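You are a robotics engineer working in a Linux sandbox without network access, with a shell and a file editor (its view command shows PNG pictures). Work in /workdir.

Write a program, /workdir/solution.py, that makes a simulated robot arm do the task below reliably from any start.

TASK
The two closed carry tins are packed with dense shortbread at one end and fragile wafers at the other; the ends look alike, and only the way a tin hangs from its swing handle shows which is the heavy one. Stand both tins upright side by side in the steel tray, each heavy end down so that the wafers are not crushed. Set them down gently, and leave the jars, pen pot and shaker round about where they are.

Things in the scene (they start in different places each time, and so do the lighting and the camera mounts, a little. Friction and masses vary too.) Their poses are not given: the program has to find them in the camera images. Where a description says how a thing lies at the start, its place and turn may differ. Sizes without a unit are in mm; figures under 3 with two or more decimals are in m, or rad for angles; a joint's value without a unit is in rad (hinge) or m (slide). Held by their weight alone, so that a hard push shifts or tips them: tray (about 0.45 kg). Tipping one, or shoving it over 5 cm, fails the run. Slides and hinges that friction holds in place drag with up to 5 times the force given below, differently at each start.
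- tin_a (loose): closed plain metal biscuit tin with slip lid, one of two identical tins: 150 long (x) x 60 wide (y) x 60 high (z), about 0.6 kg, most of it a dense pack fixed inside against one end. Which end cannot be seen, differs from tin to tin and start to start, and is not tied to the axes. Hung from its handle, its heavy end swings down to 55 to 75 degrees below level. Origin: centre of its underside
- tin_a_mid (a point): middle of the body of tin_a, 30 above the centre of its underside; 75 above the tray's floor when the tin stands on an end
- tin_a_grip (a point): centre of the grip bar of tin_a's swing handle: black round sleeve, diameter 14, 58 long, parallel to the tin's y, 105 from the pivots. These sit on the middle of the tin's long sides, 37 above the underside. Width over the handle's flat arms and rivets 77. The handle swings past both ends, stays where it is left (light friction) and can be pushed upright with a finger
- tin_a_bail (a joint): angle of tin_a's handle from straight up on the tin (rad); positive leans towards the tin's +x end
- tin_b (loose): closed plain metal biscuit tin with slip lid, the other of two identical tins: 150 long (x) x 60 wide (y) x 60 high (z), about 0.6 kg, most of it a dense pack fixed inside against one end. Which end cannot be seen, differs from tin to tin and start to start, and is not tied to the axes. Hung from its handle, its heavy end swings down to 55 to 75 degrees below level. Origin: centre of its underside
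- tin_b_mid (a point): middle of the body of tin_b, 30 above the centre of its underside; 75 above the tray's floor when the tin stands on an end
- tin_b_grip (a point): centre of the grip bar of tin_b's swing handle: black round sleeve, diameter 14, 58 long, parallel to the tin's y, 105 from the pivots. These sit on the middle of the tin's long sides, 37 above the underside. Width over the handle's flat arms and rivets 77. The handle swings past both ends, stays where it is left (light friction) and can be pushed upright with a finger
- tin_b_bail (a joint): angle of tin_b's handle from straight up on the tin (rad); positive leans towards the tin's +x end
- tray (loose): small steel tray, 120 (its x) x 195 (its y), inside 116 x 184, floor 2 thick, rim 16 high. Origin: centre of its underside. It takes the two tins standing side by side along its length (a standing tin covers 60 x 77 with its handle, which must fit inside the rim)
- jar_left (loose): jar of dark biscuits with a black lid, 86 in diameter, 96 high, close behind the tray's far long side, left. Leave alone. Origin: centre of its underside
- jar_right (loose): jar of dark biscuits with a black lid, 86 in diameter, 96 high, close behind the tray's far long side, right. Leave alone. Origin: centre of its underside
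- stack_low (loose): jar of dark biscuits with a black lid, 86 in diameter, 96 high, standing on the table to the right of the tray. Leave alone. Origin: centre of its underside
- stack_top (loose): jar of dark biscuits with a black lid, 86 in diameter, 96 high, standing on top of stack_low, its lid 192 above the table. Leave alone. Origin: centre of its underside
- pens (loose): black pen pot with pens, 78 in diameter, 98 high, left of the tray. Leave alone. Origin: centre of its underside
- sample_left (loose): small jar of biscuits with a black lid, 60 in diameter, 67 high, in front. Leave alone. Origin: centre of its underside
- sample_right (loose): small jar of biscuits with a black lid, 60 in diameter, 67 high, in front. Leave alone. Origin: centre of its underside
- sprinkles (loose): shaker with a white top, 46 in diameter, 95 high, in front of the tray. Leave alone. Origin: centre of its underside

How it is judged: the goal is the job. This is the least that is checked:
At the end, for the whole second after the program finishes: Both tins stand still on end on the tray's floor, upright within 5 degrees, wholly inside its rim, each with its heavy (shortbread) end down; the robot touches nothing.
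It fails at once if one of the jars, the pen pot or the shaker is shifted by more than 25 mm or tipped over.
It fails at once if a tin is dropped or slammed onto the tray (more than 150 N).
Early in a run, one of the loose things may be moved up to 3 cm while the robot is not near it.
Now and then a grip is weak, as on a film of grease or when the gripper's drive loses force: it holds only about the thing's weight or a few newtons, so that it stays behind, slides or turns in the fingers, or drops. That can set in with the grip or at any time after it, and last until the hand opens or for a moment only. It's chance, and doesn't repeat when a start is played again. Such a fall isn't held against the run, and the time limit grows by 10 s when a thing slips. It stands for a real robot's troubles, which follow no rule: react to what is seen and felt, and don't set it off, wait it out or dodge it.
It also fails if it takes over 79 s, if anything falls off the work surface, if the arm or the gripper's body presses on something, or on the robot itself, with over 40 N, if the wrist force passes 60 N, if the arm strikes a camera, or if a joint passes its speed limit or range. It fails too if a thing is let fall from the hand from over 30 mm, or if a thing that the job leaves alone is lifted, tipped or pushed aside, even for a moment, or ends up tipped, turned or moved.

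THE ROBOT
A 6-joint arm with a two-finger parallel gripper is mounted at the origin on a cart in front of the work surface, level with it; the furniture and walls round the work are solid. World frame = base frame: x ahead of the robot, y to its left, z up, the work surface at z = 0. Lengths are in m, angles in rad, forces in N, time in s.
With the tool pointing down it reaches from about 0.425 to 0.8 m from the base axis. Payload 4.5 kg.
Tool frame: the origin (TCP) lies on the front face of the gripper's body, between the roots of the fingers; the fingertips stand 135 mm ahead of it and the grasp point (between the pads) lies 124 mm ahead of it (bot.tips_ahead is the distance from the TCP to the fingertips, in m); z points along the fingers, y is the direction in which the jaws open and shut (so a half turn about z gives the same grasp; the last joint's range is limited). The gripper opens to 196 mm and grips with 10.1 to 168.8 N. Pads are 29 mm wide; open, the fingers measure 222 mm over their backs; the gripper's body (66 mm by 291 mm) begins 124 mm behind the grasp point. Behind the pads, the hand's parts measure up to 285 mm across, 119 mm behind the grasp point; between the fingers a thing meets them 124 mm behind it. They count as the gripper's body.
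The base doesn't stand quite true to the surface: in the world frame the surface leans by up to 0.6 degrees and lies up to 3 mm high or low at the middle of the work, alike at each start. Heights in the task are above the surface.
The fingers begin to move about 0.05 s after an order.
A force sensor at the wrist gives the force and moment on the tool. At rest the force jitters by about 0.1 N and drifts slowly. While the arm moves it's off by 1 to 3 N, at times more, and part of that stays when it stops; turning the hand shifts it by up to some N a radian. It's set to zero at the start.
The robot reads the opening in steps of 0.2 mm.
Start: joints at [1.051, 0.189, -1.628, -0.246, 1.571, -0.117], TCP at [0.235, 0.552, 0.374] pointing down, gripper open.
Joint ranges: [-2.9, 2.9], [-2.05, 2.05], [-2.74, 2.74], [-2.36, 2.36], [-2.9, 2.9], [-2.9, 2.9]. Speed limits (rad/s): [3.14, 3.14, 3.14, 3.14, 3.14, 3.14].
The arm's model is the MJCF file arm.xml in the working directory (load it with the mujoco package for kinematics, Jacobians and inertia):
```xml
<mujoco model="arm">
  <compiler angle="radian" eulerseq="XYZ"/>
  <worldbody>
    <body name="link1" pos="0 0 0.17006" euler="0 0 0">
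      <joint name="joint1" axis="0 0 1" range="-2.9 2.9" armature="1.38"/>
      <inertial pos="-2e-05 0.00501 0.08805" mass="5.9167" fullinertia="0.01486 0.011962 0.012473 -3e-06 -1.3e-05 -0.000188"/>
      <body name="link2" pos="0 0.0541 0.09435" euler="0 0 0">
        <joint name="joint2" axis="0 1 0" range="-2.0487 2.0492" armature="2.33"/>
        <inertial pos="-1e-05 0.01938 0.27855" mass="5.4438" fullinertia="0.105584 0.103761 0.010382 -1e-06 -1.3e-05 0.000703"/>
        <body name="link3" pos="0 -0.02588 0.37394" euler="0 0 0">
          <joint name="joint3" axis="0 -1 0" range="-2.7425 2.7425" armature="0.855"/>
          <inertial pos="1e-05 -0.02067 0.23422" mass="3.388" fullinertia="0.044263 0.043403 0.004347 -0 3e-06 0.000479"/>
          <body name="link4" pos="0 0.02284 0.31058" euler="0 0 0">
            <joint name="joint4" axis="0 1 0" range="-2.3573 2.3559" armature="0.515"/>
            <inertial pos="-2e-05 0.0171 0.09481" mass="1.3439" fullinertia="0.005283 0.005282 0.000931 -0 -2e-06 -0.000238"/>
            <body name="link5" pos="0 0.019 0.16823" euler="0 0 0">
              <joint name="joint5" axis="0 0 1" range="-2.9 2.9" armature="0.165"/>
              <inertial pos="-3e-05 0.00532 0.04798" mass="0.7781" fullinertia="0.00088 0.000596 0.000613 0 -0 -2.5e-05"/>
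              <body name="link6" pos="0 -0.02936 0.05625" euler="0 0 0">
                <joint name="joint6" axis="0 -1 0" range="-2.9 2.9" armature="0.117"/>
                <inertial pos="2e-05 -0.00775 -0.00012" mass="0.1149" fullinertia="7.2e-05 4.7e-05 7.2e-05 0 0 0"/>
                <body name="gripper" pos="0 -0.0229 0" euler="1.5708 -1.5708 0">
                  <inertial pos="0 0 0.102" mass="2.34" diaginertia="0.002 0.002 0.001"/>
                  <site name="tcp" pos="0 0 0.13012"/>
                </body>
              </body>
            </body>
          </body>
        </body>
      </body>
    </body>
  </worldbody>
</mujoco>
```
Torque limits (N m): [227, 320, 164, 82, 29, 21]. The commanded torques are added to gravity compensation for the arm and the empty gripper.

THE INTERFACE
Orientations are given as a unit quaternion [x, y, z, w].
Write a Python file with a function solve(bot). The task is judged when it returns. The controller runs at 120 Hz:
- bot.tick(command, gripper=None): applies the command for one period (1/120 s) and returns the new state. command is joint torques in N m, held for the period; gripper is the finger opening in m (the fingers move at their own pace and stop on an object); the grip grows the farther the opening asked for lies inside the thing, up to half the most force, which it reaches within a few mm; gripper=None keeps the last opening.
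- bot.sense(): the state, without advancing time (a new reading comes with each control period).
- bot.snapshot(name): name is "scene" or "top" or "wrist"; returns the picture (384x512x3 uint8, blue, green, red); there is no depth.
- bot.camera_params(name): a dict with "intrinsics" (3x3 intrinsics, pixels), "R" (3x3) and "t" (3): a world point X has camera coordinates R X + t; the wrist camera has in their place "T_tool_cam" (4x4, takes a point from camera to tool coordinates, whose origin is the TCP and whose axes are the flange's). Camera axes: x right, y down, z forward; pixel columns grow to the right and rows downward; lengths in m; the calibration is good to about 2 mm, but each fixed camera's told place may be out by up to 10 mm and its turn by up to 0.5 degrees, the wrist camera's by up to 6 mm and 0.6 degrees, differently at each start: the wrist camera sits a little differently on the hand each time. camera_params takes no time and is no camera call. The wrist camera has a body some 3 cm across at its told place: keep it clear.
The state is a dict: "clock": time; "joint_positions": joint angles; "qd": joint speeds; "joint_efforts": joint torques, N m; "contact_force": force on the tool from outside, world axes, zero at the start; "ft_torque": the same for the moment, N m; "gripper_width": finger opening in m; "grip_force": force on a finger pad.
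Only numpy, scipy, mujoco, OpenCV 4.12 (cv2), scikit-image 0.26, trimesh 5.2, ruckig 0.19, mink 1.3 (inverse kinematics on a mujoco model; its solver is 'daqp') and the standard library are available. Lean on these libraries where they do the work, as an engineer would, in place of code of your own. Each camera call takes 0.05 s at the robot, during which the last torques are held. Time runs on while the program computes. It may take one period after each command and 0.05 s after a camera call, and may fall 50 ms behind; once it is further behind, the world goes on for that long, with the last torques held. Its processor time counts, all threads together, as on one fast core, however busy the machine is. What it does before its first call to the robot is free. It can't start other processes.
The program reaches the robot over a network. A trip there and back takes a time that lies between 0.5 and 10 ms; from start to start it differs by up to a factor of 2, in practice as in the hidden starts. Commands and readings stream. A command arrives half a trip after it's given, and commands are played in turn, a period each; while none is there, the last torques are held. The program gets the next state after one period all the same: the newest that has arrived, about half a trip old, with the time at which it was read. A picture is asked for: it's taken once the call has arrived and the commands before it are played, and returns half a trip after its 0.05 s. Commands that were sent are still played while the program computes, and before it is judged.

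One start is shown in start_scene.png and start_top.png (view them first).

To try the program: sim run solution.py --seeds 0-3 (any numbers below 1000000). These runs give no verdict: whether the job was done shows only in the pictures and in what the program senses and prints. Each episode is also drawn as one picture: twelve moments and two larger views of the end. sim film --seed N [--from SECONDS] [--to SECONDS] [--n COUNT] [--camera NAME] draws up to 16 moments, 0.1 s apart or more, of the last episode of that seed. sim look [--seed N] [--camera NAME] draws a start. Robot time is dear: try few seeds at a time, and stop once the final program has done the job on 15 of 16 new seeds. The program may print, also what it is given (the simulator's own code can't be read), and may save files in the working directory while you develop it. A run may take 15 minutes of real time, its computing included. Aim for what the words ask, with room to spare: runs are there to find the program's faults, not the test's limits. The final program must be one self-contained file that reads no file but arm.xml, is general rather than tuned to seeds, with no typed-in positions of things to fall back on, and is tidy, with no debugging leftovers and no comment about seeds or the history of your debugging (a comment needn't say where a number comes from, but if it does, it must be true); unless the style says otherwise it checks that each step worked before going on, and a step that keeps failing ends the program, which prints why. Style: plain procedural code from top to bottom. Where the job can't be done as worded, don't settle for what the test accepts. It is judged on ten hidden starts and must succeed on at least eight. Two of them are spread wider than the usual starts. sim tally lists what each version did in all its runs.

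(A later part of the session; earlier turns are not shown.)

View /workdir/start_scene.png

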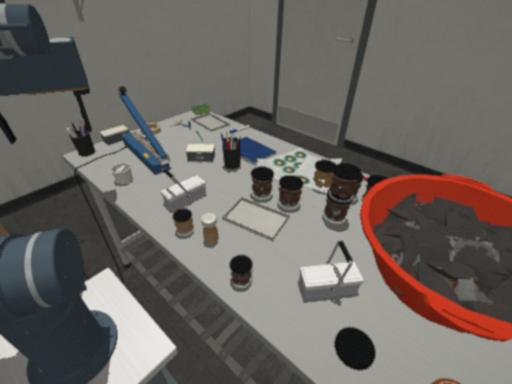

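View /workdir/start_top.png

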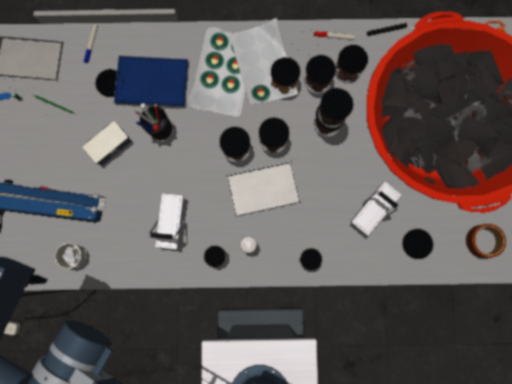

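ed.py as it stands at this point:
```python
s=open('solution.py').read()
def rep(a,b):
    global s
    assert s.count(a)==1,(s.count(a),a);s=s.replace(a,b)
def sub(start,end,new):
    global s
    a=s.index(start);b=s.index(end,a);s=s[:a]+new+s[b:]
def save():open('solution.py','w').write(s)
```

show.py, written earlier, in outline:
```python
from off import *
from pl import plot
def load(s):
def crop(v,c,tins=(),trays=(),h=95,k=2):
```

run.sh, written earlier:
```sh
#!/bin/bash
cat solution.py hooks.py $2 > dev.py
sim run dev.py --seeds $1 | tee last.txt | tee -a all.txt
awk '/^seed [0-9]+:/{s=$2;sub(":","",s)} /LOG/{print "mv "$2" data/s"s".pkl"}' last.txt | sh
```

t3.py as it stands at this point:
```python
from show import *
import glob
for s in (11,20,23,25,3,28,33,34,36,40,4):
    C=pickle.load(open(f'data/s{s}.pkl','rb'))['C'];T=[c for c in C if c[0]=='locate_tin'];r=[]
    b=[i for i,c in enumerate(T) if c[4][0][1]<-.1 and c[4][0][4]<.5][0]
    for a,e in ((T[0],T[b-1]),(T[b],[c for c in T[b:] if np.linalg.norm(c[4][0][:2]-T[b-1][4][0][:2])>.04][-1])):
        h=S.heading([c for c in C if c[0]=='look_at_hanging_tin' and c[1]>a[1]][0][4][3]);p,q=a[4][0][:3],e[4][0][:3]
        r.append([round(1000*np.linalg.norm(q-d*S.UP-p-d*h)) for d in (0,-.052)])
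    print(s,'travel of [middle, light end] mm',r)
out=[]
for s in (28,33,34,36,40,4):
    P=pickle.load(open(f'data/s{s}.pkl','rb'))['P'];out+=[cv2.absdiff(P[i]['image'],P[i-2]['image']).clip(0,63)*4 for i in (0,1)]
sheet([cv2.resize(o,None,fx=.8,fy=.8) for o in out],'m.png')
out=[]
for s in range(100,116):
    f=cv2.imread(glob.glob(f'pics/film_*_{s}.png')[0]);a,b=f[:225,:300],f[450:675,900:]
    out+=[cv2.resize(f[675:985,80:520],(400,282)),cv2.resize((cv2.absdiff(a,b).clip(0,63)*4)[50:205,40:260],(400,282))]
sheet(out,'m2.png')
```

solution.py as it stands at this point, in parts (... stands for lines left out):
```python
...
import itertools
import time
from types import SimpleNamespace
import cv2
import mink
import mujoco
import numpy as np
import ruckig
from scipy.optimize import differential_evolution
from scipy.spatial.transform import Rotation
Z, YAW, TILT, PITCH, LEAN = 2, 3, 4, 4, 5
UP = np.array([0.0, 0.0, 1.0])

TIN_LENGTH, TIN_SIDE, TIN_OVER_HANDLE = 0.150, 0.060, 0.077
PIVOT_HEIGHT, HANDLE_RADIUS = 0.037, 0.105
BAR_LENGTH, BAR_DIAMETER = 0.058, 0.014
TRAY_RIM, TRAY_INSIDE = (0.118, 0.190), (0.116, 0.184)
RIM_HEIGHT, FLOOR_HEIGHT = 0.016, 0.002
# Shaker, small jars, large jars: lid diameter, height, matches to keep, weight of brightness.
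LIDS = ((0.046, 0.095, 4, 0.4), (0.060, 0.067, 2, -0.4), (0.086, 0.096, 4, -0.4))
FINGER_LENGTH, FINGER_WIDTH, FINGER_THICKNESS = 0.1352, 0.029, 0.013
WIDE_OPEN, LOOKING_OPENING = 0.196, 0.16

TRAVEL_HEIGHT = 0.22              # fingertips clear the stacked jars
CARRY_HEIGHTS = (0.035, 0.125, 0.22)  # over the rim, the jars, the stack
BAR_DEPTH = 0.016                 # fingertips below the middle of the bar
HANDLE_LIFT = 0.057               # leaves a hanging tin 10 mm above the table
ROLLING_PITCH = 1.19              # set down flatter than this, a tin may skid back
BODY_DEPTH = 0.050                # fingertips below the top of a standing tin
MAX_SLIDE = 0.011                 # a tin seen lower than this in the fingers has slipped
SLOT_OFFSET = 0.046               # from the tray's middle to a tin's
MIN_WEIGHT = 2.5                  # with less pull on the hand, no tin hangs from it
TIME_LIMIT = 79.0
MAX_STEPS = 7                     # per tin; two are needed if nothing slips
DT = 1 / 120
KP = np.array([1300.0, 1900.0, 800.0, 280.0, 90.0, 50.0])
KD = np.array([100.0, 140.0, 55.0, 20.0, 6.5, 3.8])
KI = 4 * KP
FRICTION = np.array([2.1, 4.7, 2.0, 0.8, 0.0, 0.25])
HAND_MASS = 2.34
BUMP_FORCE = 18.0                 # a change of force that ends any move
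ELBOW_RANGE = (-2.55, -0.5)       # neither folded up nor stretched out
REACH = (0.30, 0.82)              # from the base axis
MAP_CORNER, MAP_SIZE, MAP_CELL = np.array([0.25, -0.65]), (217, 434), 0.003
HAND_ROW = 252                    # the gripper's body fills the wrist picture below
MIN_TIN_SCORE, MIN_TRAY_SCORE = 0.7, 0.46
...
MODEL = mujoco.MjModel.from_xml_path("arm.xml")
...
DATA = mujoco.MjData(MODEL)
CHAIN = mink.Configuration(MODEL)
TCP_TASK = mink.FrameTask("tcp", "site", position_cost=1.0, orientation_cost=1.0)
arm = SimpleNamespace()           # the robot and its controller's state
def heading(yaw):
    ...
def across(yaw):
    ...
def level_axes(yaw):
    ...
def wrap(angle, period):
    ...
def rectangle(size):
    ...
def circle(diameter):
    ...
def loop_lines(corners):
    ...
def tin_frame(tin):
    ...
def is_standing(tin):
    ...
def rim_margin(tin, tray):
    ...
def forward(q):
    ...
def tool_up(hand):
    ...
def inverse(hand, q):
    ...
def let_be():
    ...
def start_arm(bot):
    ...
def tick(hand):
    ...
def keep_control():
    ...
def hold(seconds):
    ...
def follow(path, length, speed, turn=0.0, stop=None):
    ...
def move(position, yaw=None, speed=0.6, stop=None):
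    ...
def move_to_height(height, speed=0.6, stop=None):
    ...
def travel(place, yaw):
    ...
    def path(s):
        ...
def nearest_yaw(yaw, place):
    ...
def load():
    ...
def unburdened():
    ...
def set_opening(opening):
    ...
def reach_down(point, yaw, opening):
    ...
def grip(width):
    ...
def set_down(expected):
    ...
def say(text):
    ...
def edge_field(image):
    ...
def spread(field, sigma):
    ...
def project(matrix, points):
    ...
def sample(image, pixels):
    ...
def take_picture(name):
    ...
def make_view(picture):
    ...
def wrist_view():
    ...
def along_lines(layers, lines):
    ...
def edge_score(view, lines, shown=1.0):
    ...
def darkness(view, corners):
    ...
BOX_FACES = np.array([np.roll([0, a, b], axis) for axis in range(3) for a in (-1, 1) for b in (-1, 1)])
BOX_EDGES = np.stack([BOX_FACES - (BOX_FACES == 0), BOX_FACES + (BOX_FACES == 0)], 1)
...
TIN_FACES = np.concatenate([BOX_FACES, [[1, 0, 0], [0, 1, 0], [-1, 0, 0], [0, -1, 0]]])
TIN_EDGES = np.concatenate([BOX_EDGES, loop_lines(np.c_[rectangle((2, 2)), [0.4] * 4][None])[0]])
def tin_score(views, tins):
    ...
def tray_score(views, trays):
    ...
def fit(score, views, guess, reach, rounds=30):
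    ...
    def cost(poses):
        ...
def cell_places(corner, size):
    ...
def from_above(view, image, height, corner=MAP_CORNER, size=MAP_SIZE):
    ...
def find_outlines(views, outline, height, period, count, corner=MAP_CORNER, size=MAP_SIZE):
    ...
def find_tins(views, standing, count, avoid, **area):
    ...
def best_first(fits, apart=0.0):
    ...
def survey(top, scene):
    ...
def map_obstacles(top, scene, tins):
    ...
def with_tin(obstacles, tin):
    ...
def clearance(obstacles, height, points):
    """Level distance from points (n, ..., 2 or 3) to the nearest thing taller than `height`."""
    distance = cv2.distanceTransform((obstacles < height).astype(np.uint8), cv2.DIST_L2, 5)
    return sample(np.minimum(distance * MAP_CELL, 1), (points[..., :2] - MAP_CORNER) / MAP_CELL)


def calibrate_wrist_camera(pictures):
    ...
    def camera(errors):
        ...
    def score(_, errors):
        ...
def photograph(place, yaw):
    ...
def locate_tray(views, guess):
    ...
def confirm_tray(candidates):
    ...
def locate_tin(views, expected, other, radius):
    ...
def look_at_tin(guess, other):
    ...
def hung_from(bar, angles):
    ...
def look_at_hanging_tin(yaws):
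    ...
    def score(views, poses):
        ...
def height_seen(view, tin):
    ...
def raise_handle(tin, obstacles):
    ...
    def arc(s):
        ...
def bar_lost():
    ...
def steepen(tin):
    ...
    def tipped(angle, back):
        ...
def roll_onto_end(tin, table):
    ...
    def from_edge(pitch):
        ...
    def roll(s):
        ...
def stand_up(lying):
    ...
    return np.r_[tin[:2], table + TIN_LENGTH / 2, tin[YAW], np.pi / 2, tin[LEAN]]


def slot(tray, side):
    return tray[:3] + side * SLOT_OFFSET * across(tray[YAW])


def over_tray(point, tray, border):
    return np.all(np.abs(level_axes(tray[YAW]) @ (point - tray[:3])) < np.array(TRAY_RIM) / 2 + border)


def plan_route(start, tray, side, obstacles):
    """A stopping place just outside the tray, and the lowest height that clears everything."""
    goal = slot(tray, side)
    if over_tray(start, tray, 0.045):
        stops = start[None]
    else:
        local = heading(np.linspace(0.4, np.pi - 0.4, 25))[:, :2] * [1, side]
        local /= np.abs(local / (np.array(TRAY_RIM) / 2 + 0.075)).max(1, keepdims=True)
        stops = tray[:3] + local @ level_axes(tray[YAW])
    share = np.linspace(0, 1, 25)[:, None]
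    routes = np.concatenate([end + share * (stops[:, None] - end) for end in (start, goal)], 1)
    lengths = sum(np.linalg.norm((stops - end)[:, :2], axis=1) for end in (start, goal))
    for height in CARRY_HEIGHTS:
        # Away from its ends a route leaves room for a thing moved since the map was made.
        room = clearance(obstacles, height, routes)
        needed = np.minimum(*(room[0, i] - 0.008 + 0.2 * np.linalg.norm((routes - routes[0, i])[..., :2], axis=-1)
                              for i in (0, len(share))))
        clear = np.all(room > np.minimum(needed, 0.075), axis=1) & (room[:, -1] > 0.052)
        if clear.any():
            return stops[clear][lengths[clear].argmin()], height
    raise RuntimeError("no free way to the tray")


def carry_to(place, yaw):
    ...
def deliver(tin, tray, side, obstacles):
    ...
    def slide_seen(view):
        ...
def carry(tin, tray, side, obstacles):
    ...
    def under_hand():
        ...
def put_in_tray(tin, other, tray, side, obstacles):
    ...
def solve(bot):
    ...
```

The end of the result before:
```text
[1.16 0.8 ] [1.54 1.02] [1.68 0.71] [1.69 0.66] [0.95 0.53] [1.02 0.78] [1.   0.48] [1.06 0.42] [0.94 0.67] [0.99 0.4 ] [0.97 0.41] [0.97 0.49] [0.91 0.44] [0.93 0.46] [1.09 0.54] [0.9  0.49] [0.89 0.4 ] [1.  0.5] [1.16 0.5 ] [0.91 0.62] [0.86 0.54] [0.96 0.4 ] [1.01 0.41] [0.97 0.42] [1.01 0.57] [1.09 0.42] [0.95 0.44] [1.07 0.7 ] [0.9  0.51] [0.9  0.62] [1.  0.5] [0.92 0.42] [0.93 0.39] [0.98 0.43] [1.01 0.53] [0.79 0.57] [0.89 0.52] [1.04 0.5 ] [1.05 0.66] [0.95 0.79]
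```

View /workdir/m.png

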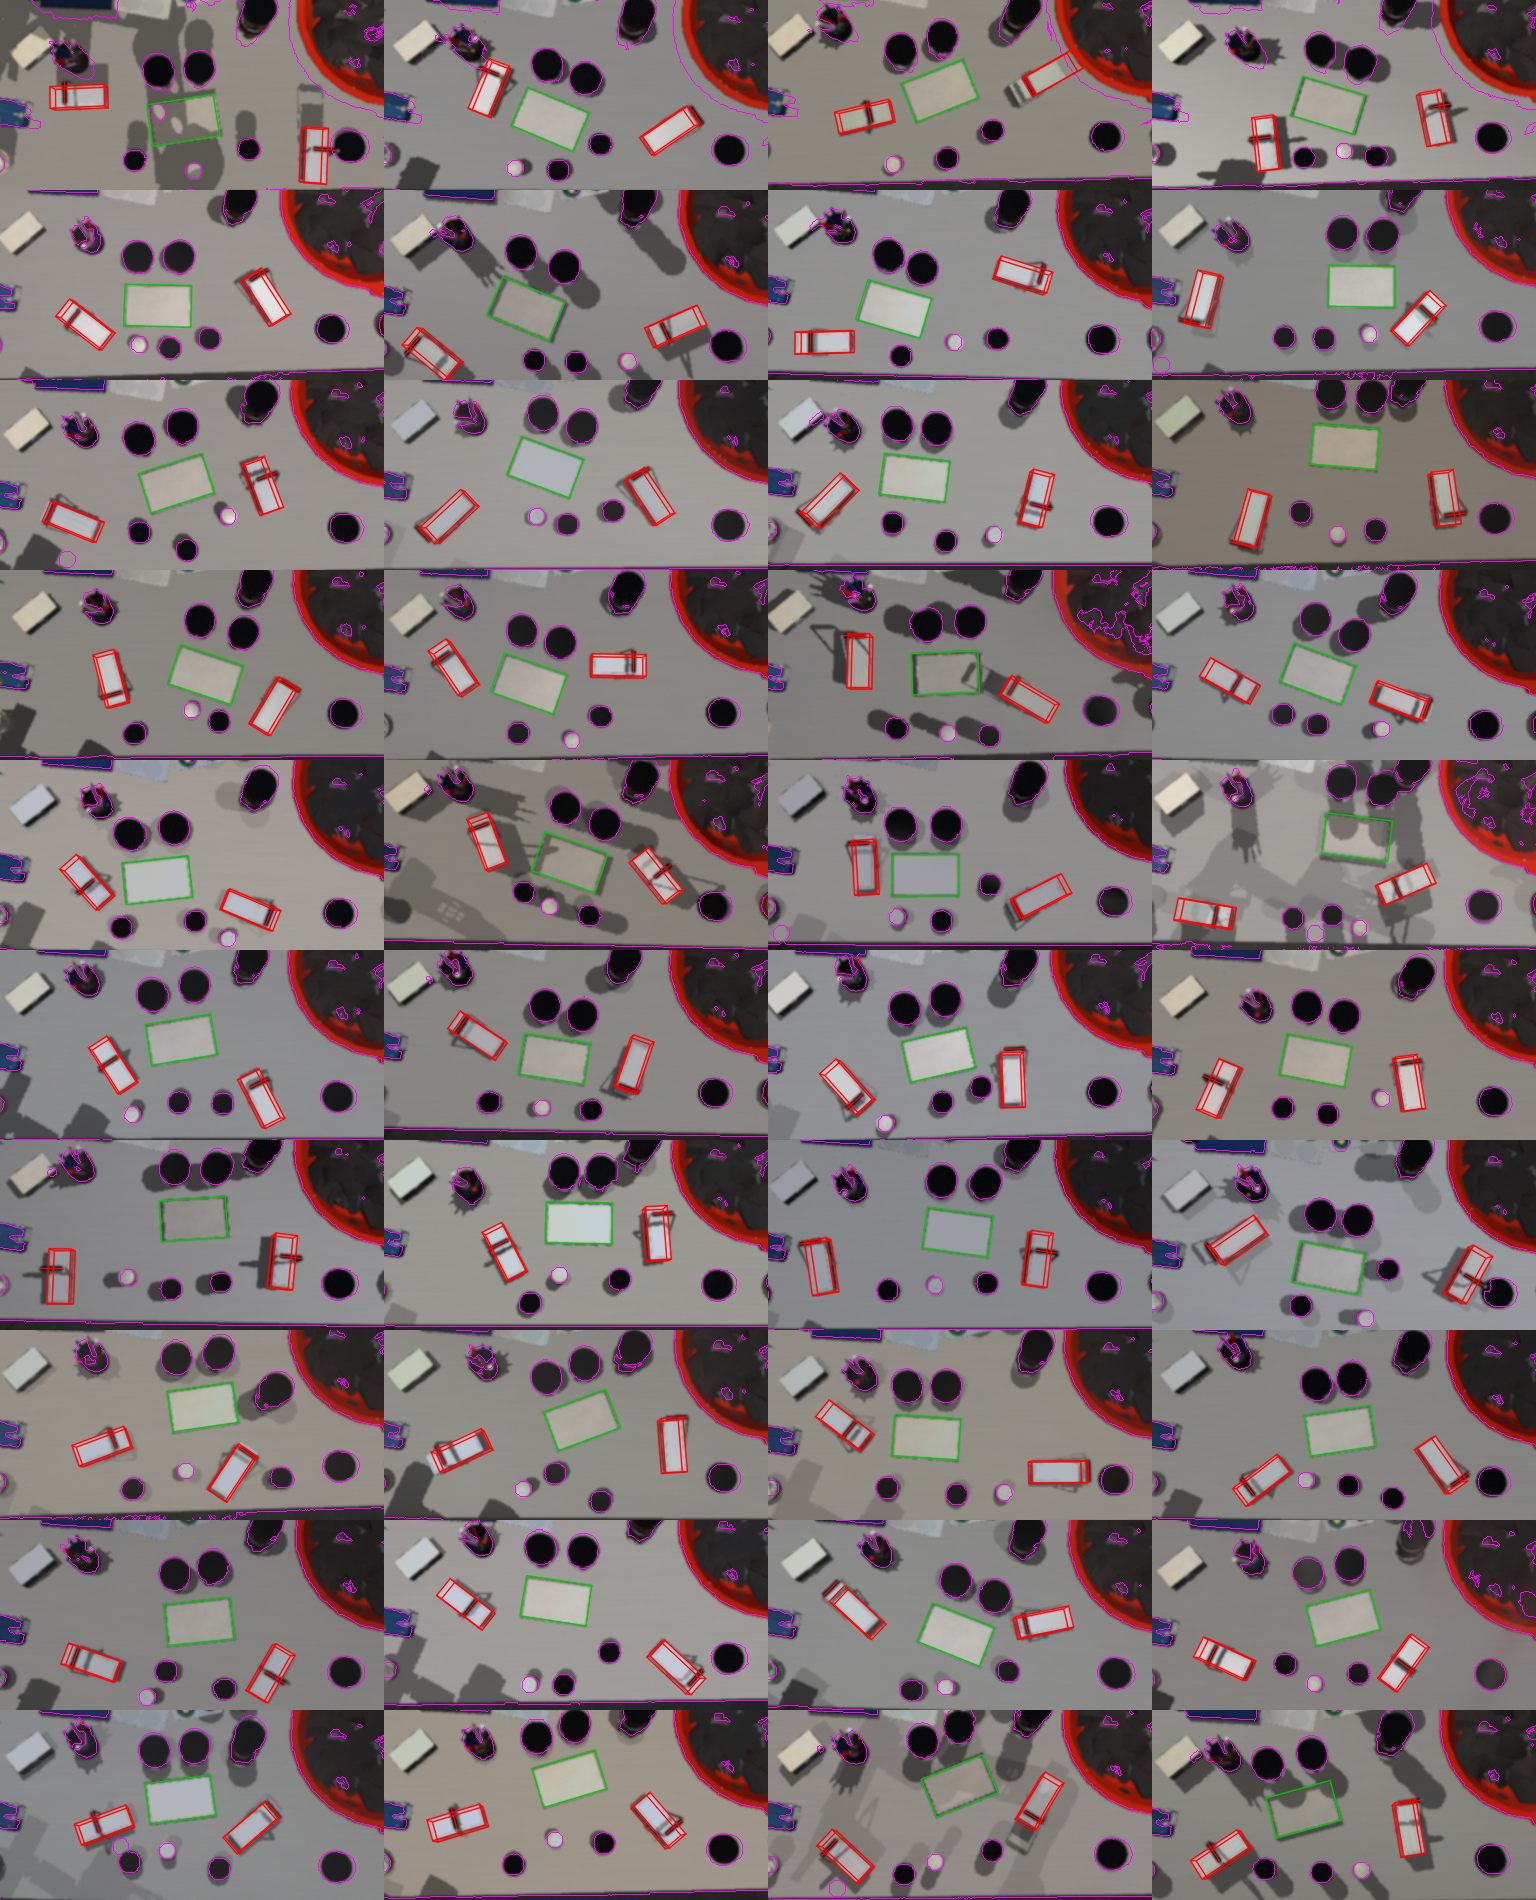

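```bash
cd /workdir; python - <<'E'
from ed import *
rep("(0.086, 0.096, 4,","(0.086, 0.096, 5,")
rep('''def over_tray(point, tray, border):
    return np.all(np.abs(level_axes(tray[YAW]) @ (point - tray[:3])) < np.array(TRAY_RIM) / 2 + border)''','''def over_tray(points, tray, border):
    local = (points[..., :2] - tray[:2]) @ level_axes(tray[YAW])[:, :2].T
    return np.all(np.abs(local) < np.array(TRAY_RIM) / 2 + border, axis=-1)''')
rep('''    goal = slot(tray, side)
''','''    goal, cells = slot(tray, side), cell_places(MAP_CORNER, MAP_SIZE)
    known_free = over_tray(cells, tray, 0.005) | (np.linalg.norm(cells - start[:2], axis=-1) < 0.048)
    obstacles = obstacles * ~known_free
''')
save()
E
awk 'length>120{print FNR}' solution.py; sim run solution.py --seeds 111,200-204
```

```text
seed 111: ran (55.48 s, 1.86 s of it while the program computed)
  peaks (forces smoothed over 0.04 s; joint_speed as a share of its limit): {'wrist_N': 10.51, 'joint_speed': 0.58}
  printed:
     11.4 s: a tin of 5.9 N hangs 70 degrees below level
     25.7 s: a tin stands in the tray, 15 mm inside the rim
     33.1 s: a tin of 6.4 N hangs 52 degrees below level
     51.9 s: a tin stands in the tray, 15 mm inside the rim
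     54.0 s: a tin stands in the tray, 16 mm inside the rim
     54.0 s: both tins stand in the tray
seed 200: ran (55.4 s, 1.92 s of it while the program computed)
  peaks (forces smoothed over 0.04 s; joint_speed as a share of its limit): {'wrist_N': 8.83, 'joint_speed': 0.65}
  printed:
     12.2 s: a tin of 5.6 N hangs 58 degrees below level
     27.9 s: a tin stands in the tray, 15 mm inside the rim
     35.5 s: a tin of 5.5 N hangs 51 degrees below level
     51.6 s: a tin stands in the tray, 16 mm inside the rim
     53.9 s: a tin stands in the tray, 15 mm inside the rim
     53.9 s: both tins stand in the tray
seed 201: ran (55.78 s, 2.04 s of it while the program computed)
  peaks (forces smoothed over 0.04 s; joint_speed as a share of its limit): {'wrist_N': 8.89, 'joint_speed': 0.64}
  printed:
     12.8 s: a tin of 5.5 N hangs 77 degrees below level
     27.8 s: a tin stands in the tray, 17 mm inside the rim
     35.7 s: a tin of 5.3 N hangs 55 degrees below level
     52.0 s: a tin stands in the tray, 16 mm inside the rim
     54.3 s: a tin stands in the tray, 16 mm inside the rim
     54.3 s: both tins stand in the tray
seed 202: ran (54.88 s, 1.58 s of it while the program computed)
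  peaks (forces smoothed over 0.04 s; joint_speed as a share of its limit): {'wrist_N': 9.72, 'joint_speed': 0.64}
  printed:
     11.9 s: a tin of 6.2 N hangs 61 degrees below level
     27.7 s: a tin stands in the tray, 17 mm inside the rim
     35.4 s: a tin of 5.5 N hangs 49 degrees below level
     51.2 s: a tin stands in the tray, 15 mm inside the rim
     53.4 s: a tin stands in the tray, 17 mm inside the rim
     53.4 s: both tins stand in the tray
seed 203: ran (53.98 s, 1.85 s of it while the program computed)
  peaks (forces smoothed over 0.04 s; joint_speed as a share of its limit): {'wrist_N': 9.26, 'joint_speed': 0.61}
  printed:
     12.0 s: a tin of 5.8 N hangs 77 degrees below level
     27.1 s: a tin stands in the tray, 17 mm inside the rim
     34.6 s: a tin of 5.9 N hangs 59 degrees below level
     50.3 s: a tin stands in the tray, 16 mm inside the rim
     52.5 s: a tin stands in the tray, 17 mm inside the rim
     52.5 s: both tins stand in the tray
seed 204: ran (8.26 s, 0.68 s of it while the program computed)
  peaks (forces smoothed over 0.04 s; joint_speed as a share of its limit): {'wrist_N': 4.12, 'joint_speed': 0.66}
  printed:
      6.8 s: giving up: no room for the gripper above a handle
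seed 111 drawn, picture: /workdir/pics/film_43_111.png
seed 200 drawn, picture: /workdir/pics/film_43_200.png
seed 201 drawn, picture: /workdir/pics/film_43_201.png
seed 202 drawn, picture: /workdir/pics/film_43_202.png
seed 203 drawn, picture: /workdir/pics/film_43_203.png
seed 204 drawn, picture: /workdir/pics/film_43_204.png
6 run
```

```bash
cd /workdir; cat > early.py <<'E'

def raise_handle(*a): raise RuntimeError('look only')
E
./run.sh 204 early.py; python - <<'E'
from show import *
D,V=load(204);trays,tins=D['C'][0][4];print(trays[0],tins)
T=[c for c in D['C'] if c[0]=='locate_tin'][-1]
vs=[V[0],V[1]]+[V[i] for i in T[2]];out=[cv2.resize(v.image,None,fx=1.6,fy=1.6) for v in vs]
for o,v in zip(out,vs):
    draw_tin(o,v.matrix,T[4][0],1.6)
    for t in tins:draw_tin(o,v.matrix,t,1.6,(255,100,0))
sheet(out,'m.png',2)
E
```

View /workdir/m.png

```text
seed 204: ran (9.75 s, 0.66 s of it while the program computed)
  peaks (forces smoothed over 0.04 s; joint_speed as a share of its limit): {'wrist_N': 4.15, 'joint_speed': 0.66}
  printed:
       [3.8-3.9] locate_tray [ 0.5649  0.0094 -0.003  -0.2282] 
       [5.9-6.6] locate_tin (array([0.4001, 0.3781, 0.0295, 2.7994, 0.0044, 0.4255]), np.float64(1.178624757684731)) 
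      6.6 s: giving up: look only
    LOG data/r_3972b1.pkl
seed 204 drawn, picture: /workdir/pics/film_44_204.png
1 run
[ 0.5769  0.0026  0.0004 -0.2262] [array([ 0.4087,  0.3721,  0.0283,  2.8218, -0.0047,  0.4101]), array([ 0.6159, -0.264 ,  0.0302,  0.4078, -0.0063, -0.4277])]
```

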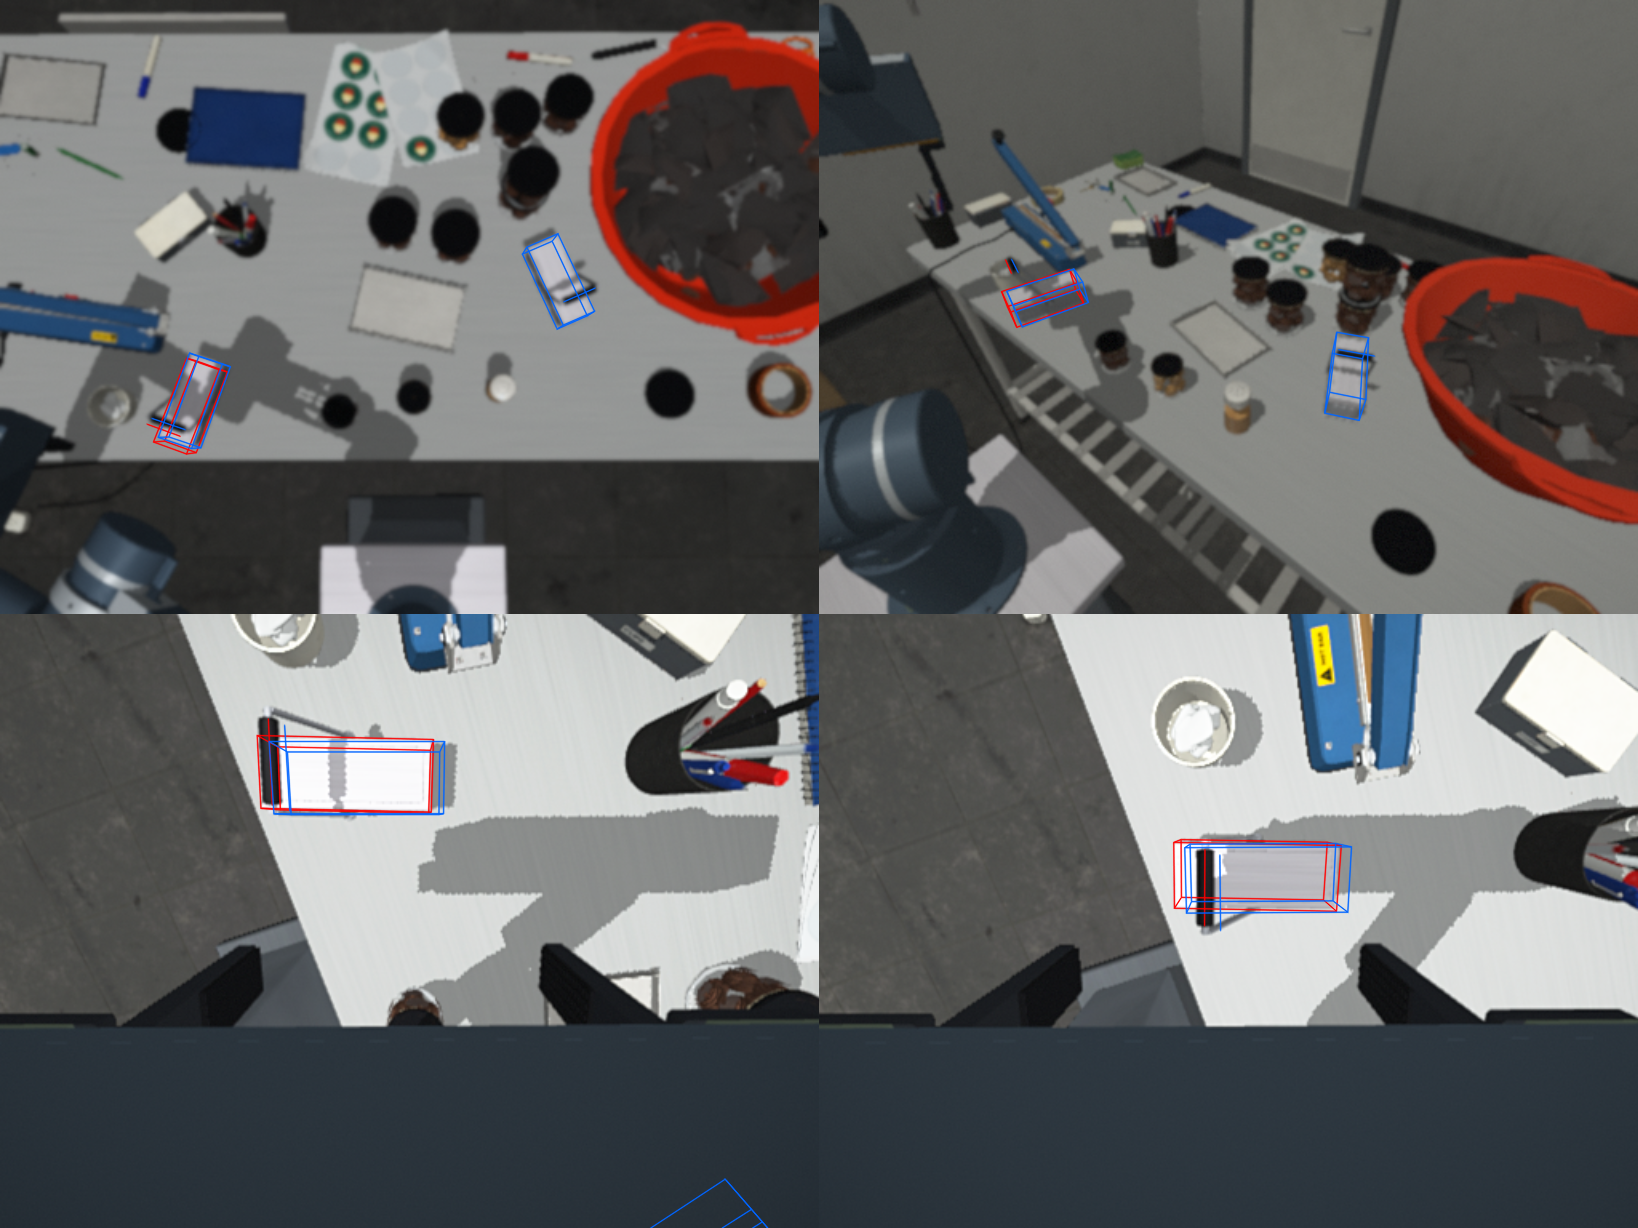

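```bash
cd /workdir; python - <<'E'
from ed import *
rep("    return sample(np.minimum(distance * MAP_CELL, 1), (points[..., :2] - MAP_CORNER) / MAP_CELL)","    cells = np.clip((points[..., :2] - MAP_CORNER) / MAP_CELL, 0, np.array(MAP_SIZE) - 1)\n    return sample(np.minimum(distance * MAP_CELL, 1), cells)")
save()
E
sim run solution.py --seeds 204,300-304 | tee final.txt | grep -v -e drawn -e printed
```

```text
seed 204: ran (53.34 s, 1.84 s of it while the program computed)
  peaks (forces smoothed over 0.04 s; joint_speed as a share of its limit): {'wrist_N': 9.01, 'joint_speed': 0.66}
     11.7 s: a tin of 5.7 N hangs 77 degrees below level
     26.7 s: a tin stands in the tray, 16 mm inside the rim
     34.3 s: a tin of 5.5 N hangs 60 degrees below level
     49.7 s: a tin stands in the tray, 16 mm inside the rim
     51.8 s: a tin stands in the tray, 16 mm inside the rim
     51.8 s: both tins stand in the tray
seed 300: ran (53.7 s, 2.05 s of it while the program computed)
  peaks (forces smoothed over 0.04 s; joint_speed as a share of its limit): {'wrist_N': 9.07, 'joint_speed': 0.42}
     11.5 s: a tin of 5.6 N hangs 49 degrees below level
     27.6 s: a tin stands in the tray, 17 mm inside the rim
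     35.6 s: a tin of 5.3 N hangs 75 degrees below level
     49.9 s: a tin stands in the tray, 15 mm inside the rim
     52.2 s: a tin stands in the tray, 17 mm inside the rim
     52.2 s: both tins stand in the tray
seed 301: ran (54.97 s, 1.91 s of it while the program computed)
  peaks (forces smoothed over 0.04 s; joint_speed as a share of its limit): {'wrist_N': 9.64, 'joint_speed': 0.65}
     11.7 s: a tin of 6.1 N hangs 56 degrees below level
     27.2 s: a tin stands in the tray, 16 mm inside the rim
     35.0 s: a tin of 6.1 N hangs 49 degrees below level
     51.3 s: a tin stands in the tray, 15 mm inside the rim
     53.5 s: a tin stands in the tray, 16 mm inside the rim
     53.5 s: both tins stand in the tray
seed 302: ran (54.87 s, 1.91 s of it while the program computed)
  peaks (forces smoothed over 0.04 s; joint_speed as a share of its limit): {'wrist_N': 9.48, 'joint_speed': 0.64}
     12.1 s: a tin of 6.0 N hangs 65 degrees below level
     27.9 s: a tin stands in the tray, 18 mm inside the rim
     36.0 s: a tin of 5.7 N hangs 77 degrees below level
     51.3 s: a tin stands in the tray, 15 mm inside the rim
     53.4 s: a tin stands in the tray, 18 mm inside the rim
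     53.4 s: both tins stand in the tray
seed 303: ran (55.46 s, 1.97 s of it while the program computed)
  peaks (forces smoothed over 0.04 s; joint_speed as a share of its limit): {'wrist_N': 10.07, 'joint_speed': 0.39}
     11.9 s: a tin of 5.9 N hangs 51 degrees below level
     28.2 s: a tin stands in the tray, 16 mm inside the rim
     35.6 s: a tin of 6.0 N hangs 75 degrees below level
     51.8 s: a tin stands in the tray, 16 mm inside the rim
     54.0 s: a tin stands in the tray, 16 mm inside the rim
     54.0 s: both tins stand in the tray
seed 304: ran (55.05 s, 1.86 s of it while the program computed)
  peaks (forces smoothed over 0.04 s; joint_speed as a share of its limit): {'wrist_N': 9.61, 'joint_speed': 0.65}
     12.5 s: a tin of 5.8 N hangs 59 degrees below level
     28.4 s: a tin stands in the tray, 18 mm inside the rim
     35.9 s: a tin of 6.3 N hangs 59 degrees below level
     51.5 s: a tin stands in the tray, 13 mm inside the rim
     53.5 s: a tin stands in the tray, 18 mm inside the rim
     53.5 s: both tins stand in the tray
6 run
```

```bash
cd /workdir; sim run solution.py --seeds 305-310 | tee -a final.txt | grep -v -e drawn -e printed
```

```text
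seed 305: ran (53.83 s, 1.92 s of it while the program computed)
  peaks (forces smoothed over 0.04 s; joint_speed as a share of its limit): {'wrist_N': 9.33, 'joint_speed': 0.65}
     11.6 s: a tin of 5.6 N hangs 72 degrees below level
     26.3 s: a tin stands in the tray, 16 mm inside the rim
     35.1 s: a tin of 6.0 N hangs 74 degrees below level
     50.1 s: a tin stands in the tray, 14 mm inside the rim
     52.3 s: a tin stands in the tray, 16 mm inside the rim
     52.3 s: both tins stand in the tray
seed 306: ran (53.65 s, 1.63 s of it while the program computed)
  peaks (forces smoothed over 0.04 s; joint_speed as a share of its limit): {'wrist_N': 9.59, 'joint_speed': 0.64}
     11.2 s: a tin of 6.0 N hangs 47 degrees below level
     27.5 s: a tin stands in the tray, 17 mm inside the rim
     35.4 s: a tin of 5.5 N hangs 78 degrees below level
     50.0 s: a tin stands in the tray, 17 mm inside the rim
     52.1 s: a tin stands in the tray, 17 mm inside the rim
     52.1 s: both tins stand in the tray
seed 307: ran (55.68 s, 1.96 s of it while the program computed)
  peaks (forces smoothed over 0.04 s; joint_speed as a share of its limit): {'wrist_N': 9.81, 'joint_speed': 0.65}
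     11.9 s: a tin of 5.7 N hangs 63 degrees below level
     28.9 s: a tin stands in the tray, 14 mm inside the rim
     37.1 s: a tin of 5.5 N hangs 76 degrees below level
     52.0 s: a tin stands in the tray, 18 mm inside the rim
     54.2 s: a tin stands in the tray, 14 mm inside the rim
     54.2 s: both tins stand in the tray
seed 308: ran (51.94 s, 2.0 s of it while the program computed)
  peaks (forces smoothed over 0.04 s; joint_speed as a share of its limit): {'wrist_N': 9.47, 'joint_speed': 0.63}
     11.5 s: a tin of 5.0 N hangs 73 degrees below level
     25.9 s: a tin stands in the tray, 15 mm inside the rim
     33.4 s: a tin of 5.9 N hangs 71 degrees below level
     48.3 s: a tin stands in the tray, 15 mm inside the rim
     50.4 s: a tin stands in the tray, 15 mm inside the rim
     50.4 s: both tins stand in the tray
seed 309: ran (53.74 s, 1.79 s of it while the program computed)
  peaks (forces smoothed over 0.04 s; joint_speed as a share of its limit): {'wrist_N': 8.84, 'joint_speed': 0.64}
     11.6 s: a tin of 5.4 N hangs 50 degrees below level
     27.5 s: a tin stands in the tray, 15 mm inside the rim
     35.5 s: a tin of 5.2 N hangs 76 degrees below level
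     50.1 s: a tin stands in the tray, 16 mm inside the rim
     52.2 s: a tin stands in the tray, 15 mm inside the rim
     52.2 s: both tins stand in the tray
seed 310: ran (53.99 s, 2.18 s of it while the program computed)
  peaks (forces smoothed over 0.04 s; joint_speed as a share of its limit): {'wrist_N': 10.13, 'joint_speed': 0.64}
     11.7 s: a tin of 6.1 N hangs 75 degrees below level
     27.6 s: a tin stands in the tray, 16 mm inside the rim
     35.3 s: a tin of 6.0 N hangs 77 degrees below level
     50.2 s: a tin stands in the tray, 16 mm inside the rim
     52.5 s: a tin stands in the tray, 17 mm inside the rim
     52.5 s: both tins stand in the tray
6 run
```

```bash
cd /workdir; sim run solution.py --seeds 311-315 | tee -a final.txt | grep -v -e drawn -e printed; sim tally | tail -4; python - <<'E'
from show import *
import glob
a=[];b=[]
for s in [111,204]+list(range(300,316)):
    f=cv2.imread(max(glob.glob(f'pics/film_*_{s}.png'),key=lambda p:int(p.split('_')[1])))
    w=cv2.resize(f[675:985,80:520],(320,225));cv2.putText(w,str(s),(3,215),0,.6,(0,255,255),2)
    a+=[cv2.resize(x[50:205,40:260],(320,225),interpolation=cv2.INTER_CUBIC) for x in (f[:225,:300],f[450:675,900:])]+[w]
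sheet(a,'m.png',6)
E
```

View /workdir/m.png

```text
seed 311: ran (54.58 s, 1.97 s of it while the program computed)
  peaks (forces smoothed over 0.04 s; joint_speed as a share of its limit): {'wrist_N': 10.02, 'joint_speed': 0.64}
     12.3 s: a tin of 5.9 N hangs 76 degrees below level
     27.9 s: a tin stands in the tray, 15 mm inside the rim
     35.6 s: a tin of 6.0 N hangs 60 degrees below level
     51.0 s: a tin stands in the tray, 16 mm inside the rim
     53.1 s: a tin stands in the tray, 15 mm inside the rim
     53.1 s: both tins stand in the tray
seed 312: ran (51.73 s, 1.87 s of it while the program computed)
  peaks (forces smoothed over 0.04 s; joint_speed as a share of its limit): {'wrist_N': 9.7, 'joint_speed': 0.68}
     11.8 s: a tin of 6.2 N hangs 77 degrees below level
     26.4 s: a tin stands in the tray, 15 mm inside the rim
     33.6 s: a tin of 5.7 N hangs 78 degrees below level
     48.1 s: a tin stands in the tray, 16 mm inside the rim
     50.2 s: a tin stands in the tray, 16 mm inside the rim
     50.2 s: both tins stand in the tray
seed 313: ran (55.95 s, 2.03 s of it while the program computed)
  peaks (forces smoothed over 0.04 s; joint_speed as a share of its limit): {'wrist_N': 9.32, 'joint_speed': 0.65}
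     12.7 s: a tin of 5.5 N hangs 63 degrees below level
     28.5 s: a tin stands in the tray, 17 mm inside the rim
     36.6 s: a tin of 6.0 N hangs 61 degrees below level
     52.2 s: a tin stands in the tray, 15 mm inside the rim
     54.5 s: a tin stands in the tray, 17 mm inside the rim
     54.5 s: both tins stand in the tray
seed 314: ran (55.19 s, 2.1 s of it while the program computed)
  peaks (forces smoothed over 0.04 s; joint_speed as a share of its limit): {'wrist_N': 9.42, 'joint_speed': 0.65}
     12.0 s: a tin of 5.4 N hangs 62 degrees below level
     27.7 s: a tin stands in the tray, 17 mm inside the rim
     35.5 s: a tin of 6.1 N hangs 65 degrees below level
     51.5 s: a tin stands in the tray, 15 mm inside the rim
     53.7 s: a tin stands in the tray, 17 mm inside the rim
     53.7 s: both tins stand in the tray
seed 315: ran (54.99 s, 2.03 s of it while the program computed)
  peaks (forces smoothed over 0.04 s; joint_speed as a share of its limit): {'wrist_N': 10.94, 'joint_speed': 0.51}
     11.8 s: a tin of 6.7 N hangs 72 degrees below level
     27.6 s: a tin stands in the tray, 17 mm inside the rim
     35.6 s: a tin of 6.4 N hangs 59 degrees below level
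     51.4 s: a tin stands in the tray, 15 mm inside the rim
     53.5 s: a tin stands in the tray, 17 mm inside the rim
     53.5 s: both tins stand in the tray
5 run
version 11, dev.py: 1 runs, on seeds 111; peak wrist force 4 N, highest fall 0 mm, largest shift of a thing to be left alone 0 mm
version 12, solution.py: 6 runs, on seeds 111,200-204; peak wrist force 10 N, highest fall 2 mm, largest shift of a thing to be left alone 369 mm
version 13, dev.py: 1 runs, on seeds 204; peak wrist force 4 N, highest fall 0 mm, largest shift of a thing to be left alone 0 mm
version 14, solution.py as it stands: 17 runs, on seeds 204,300-315; peak wrist force 11 N, highest fall 2 mm, largest shift of a thing to be left alone 412 mm
```

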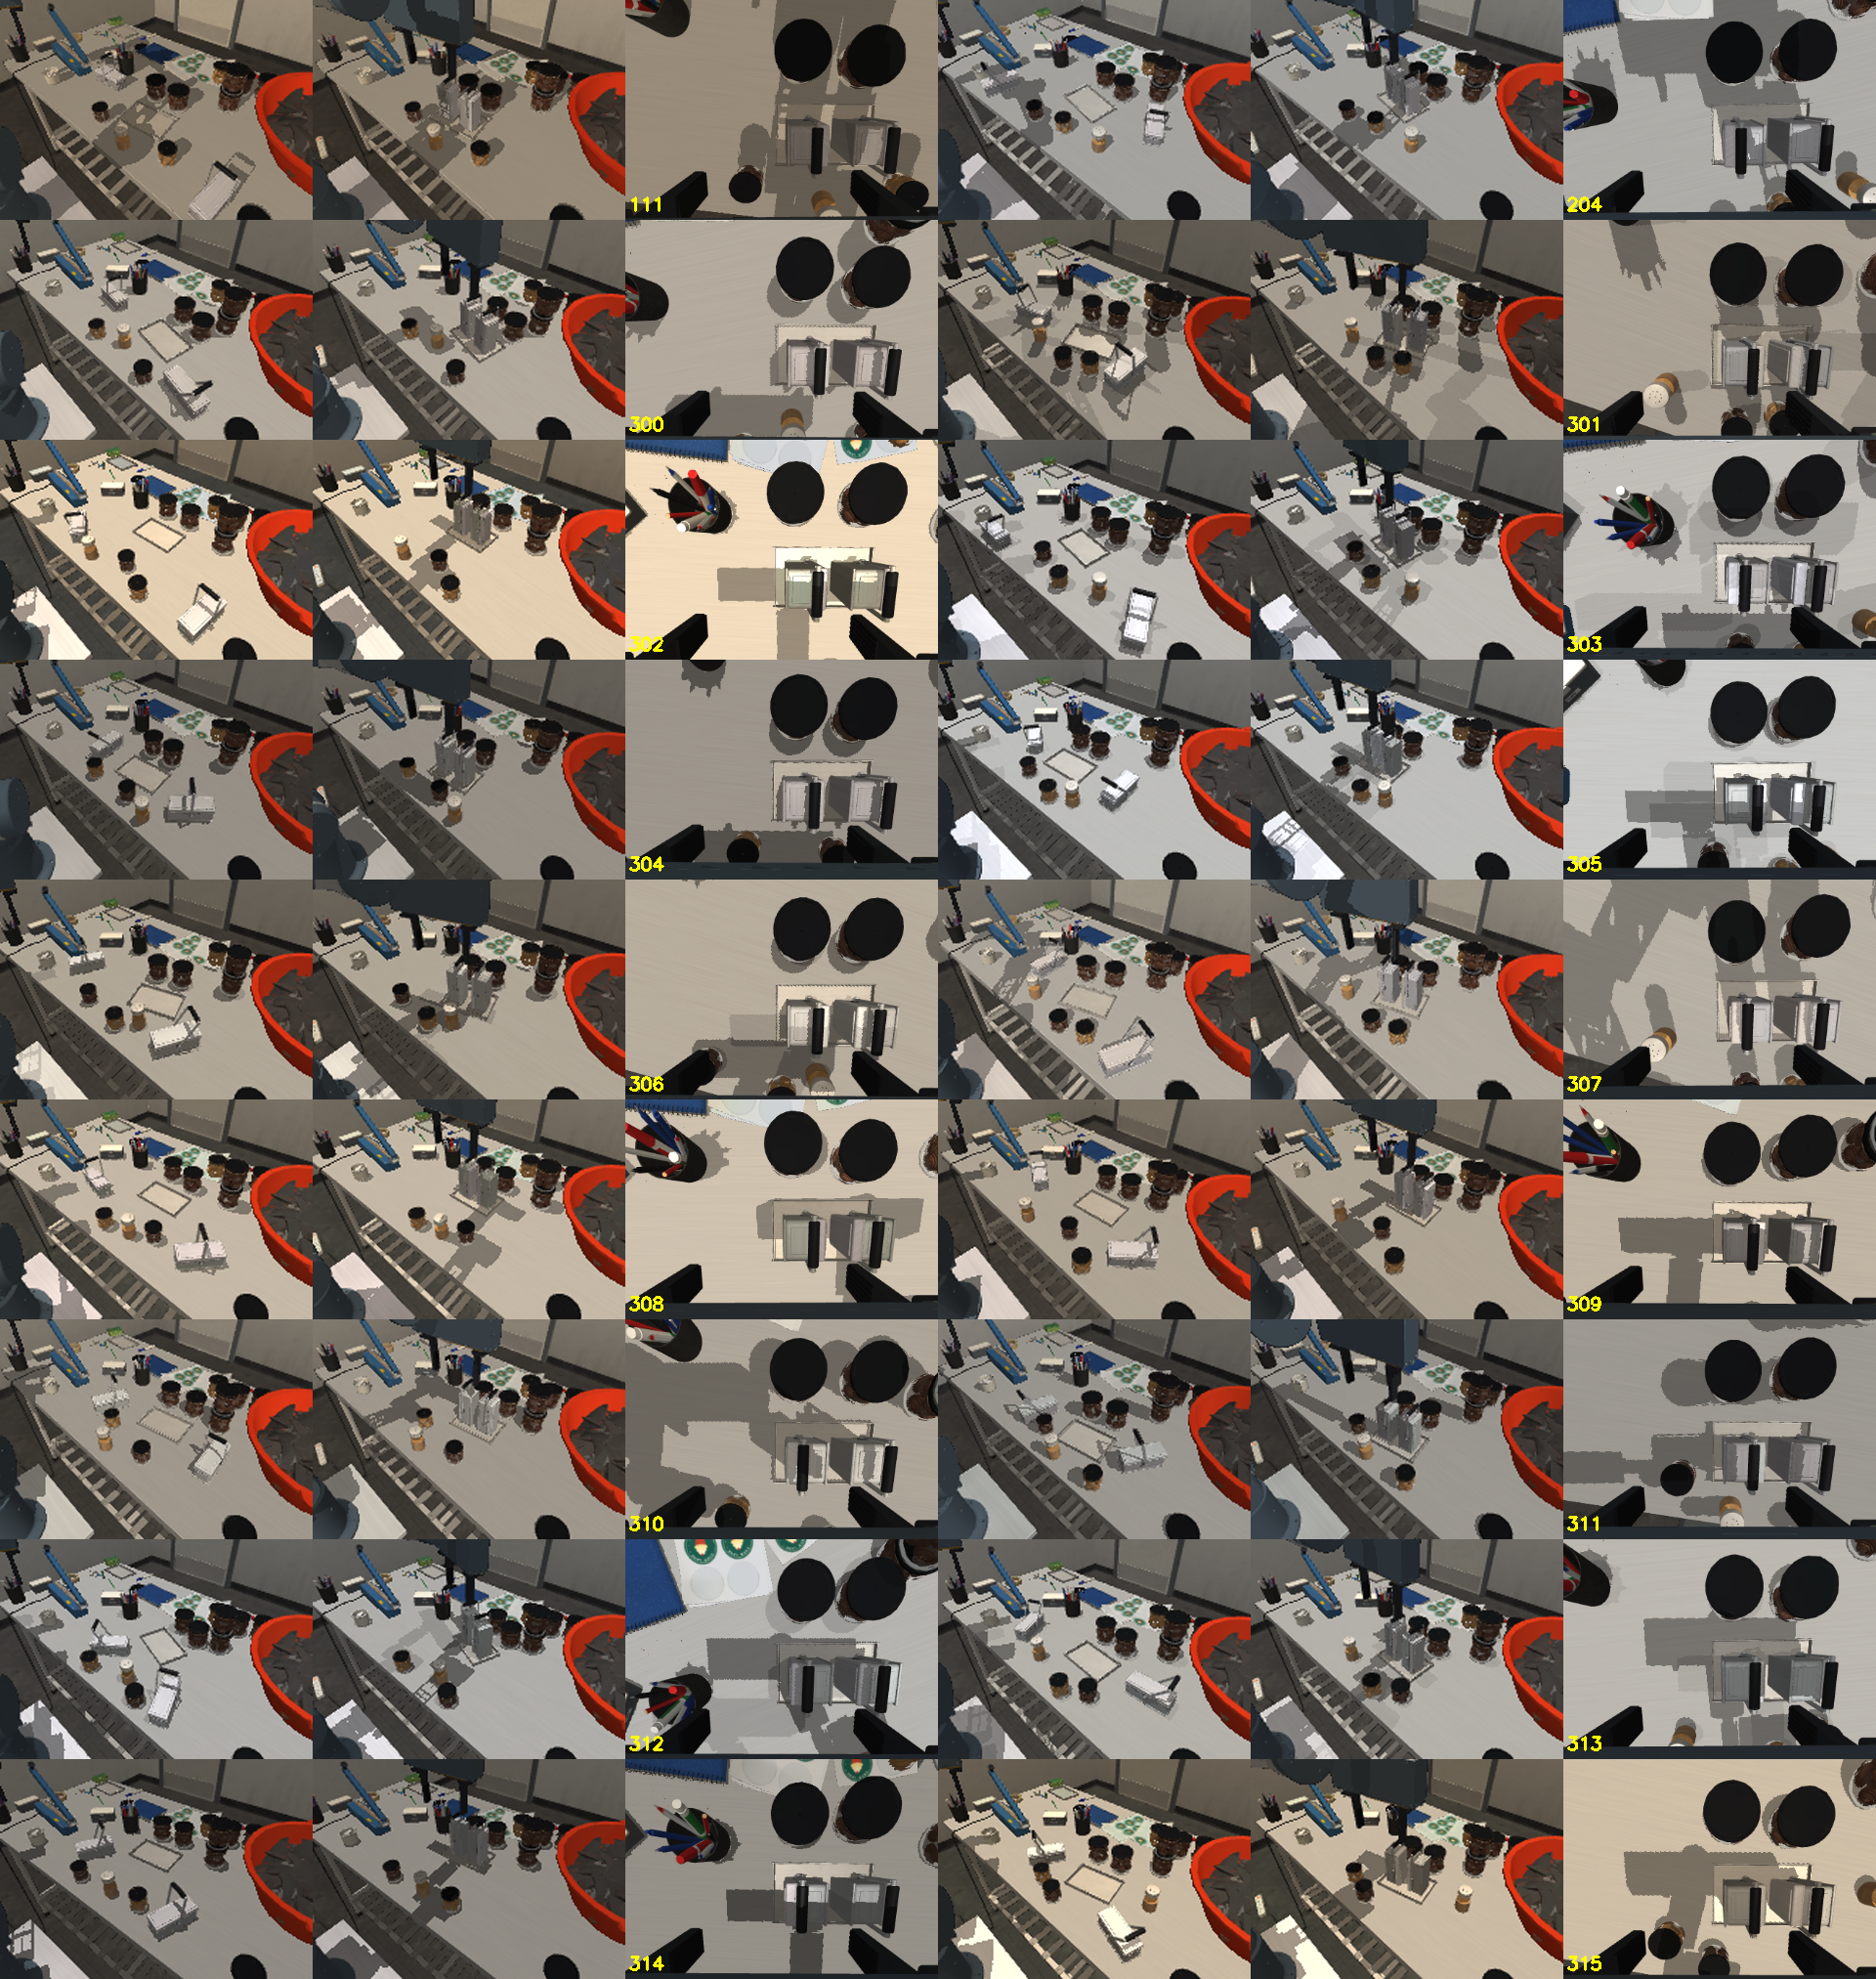

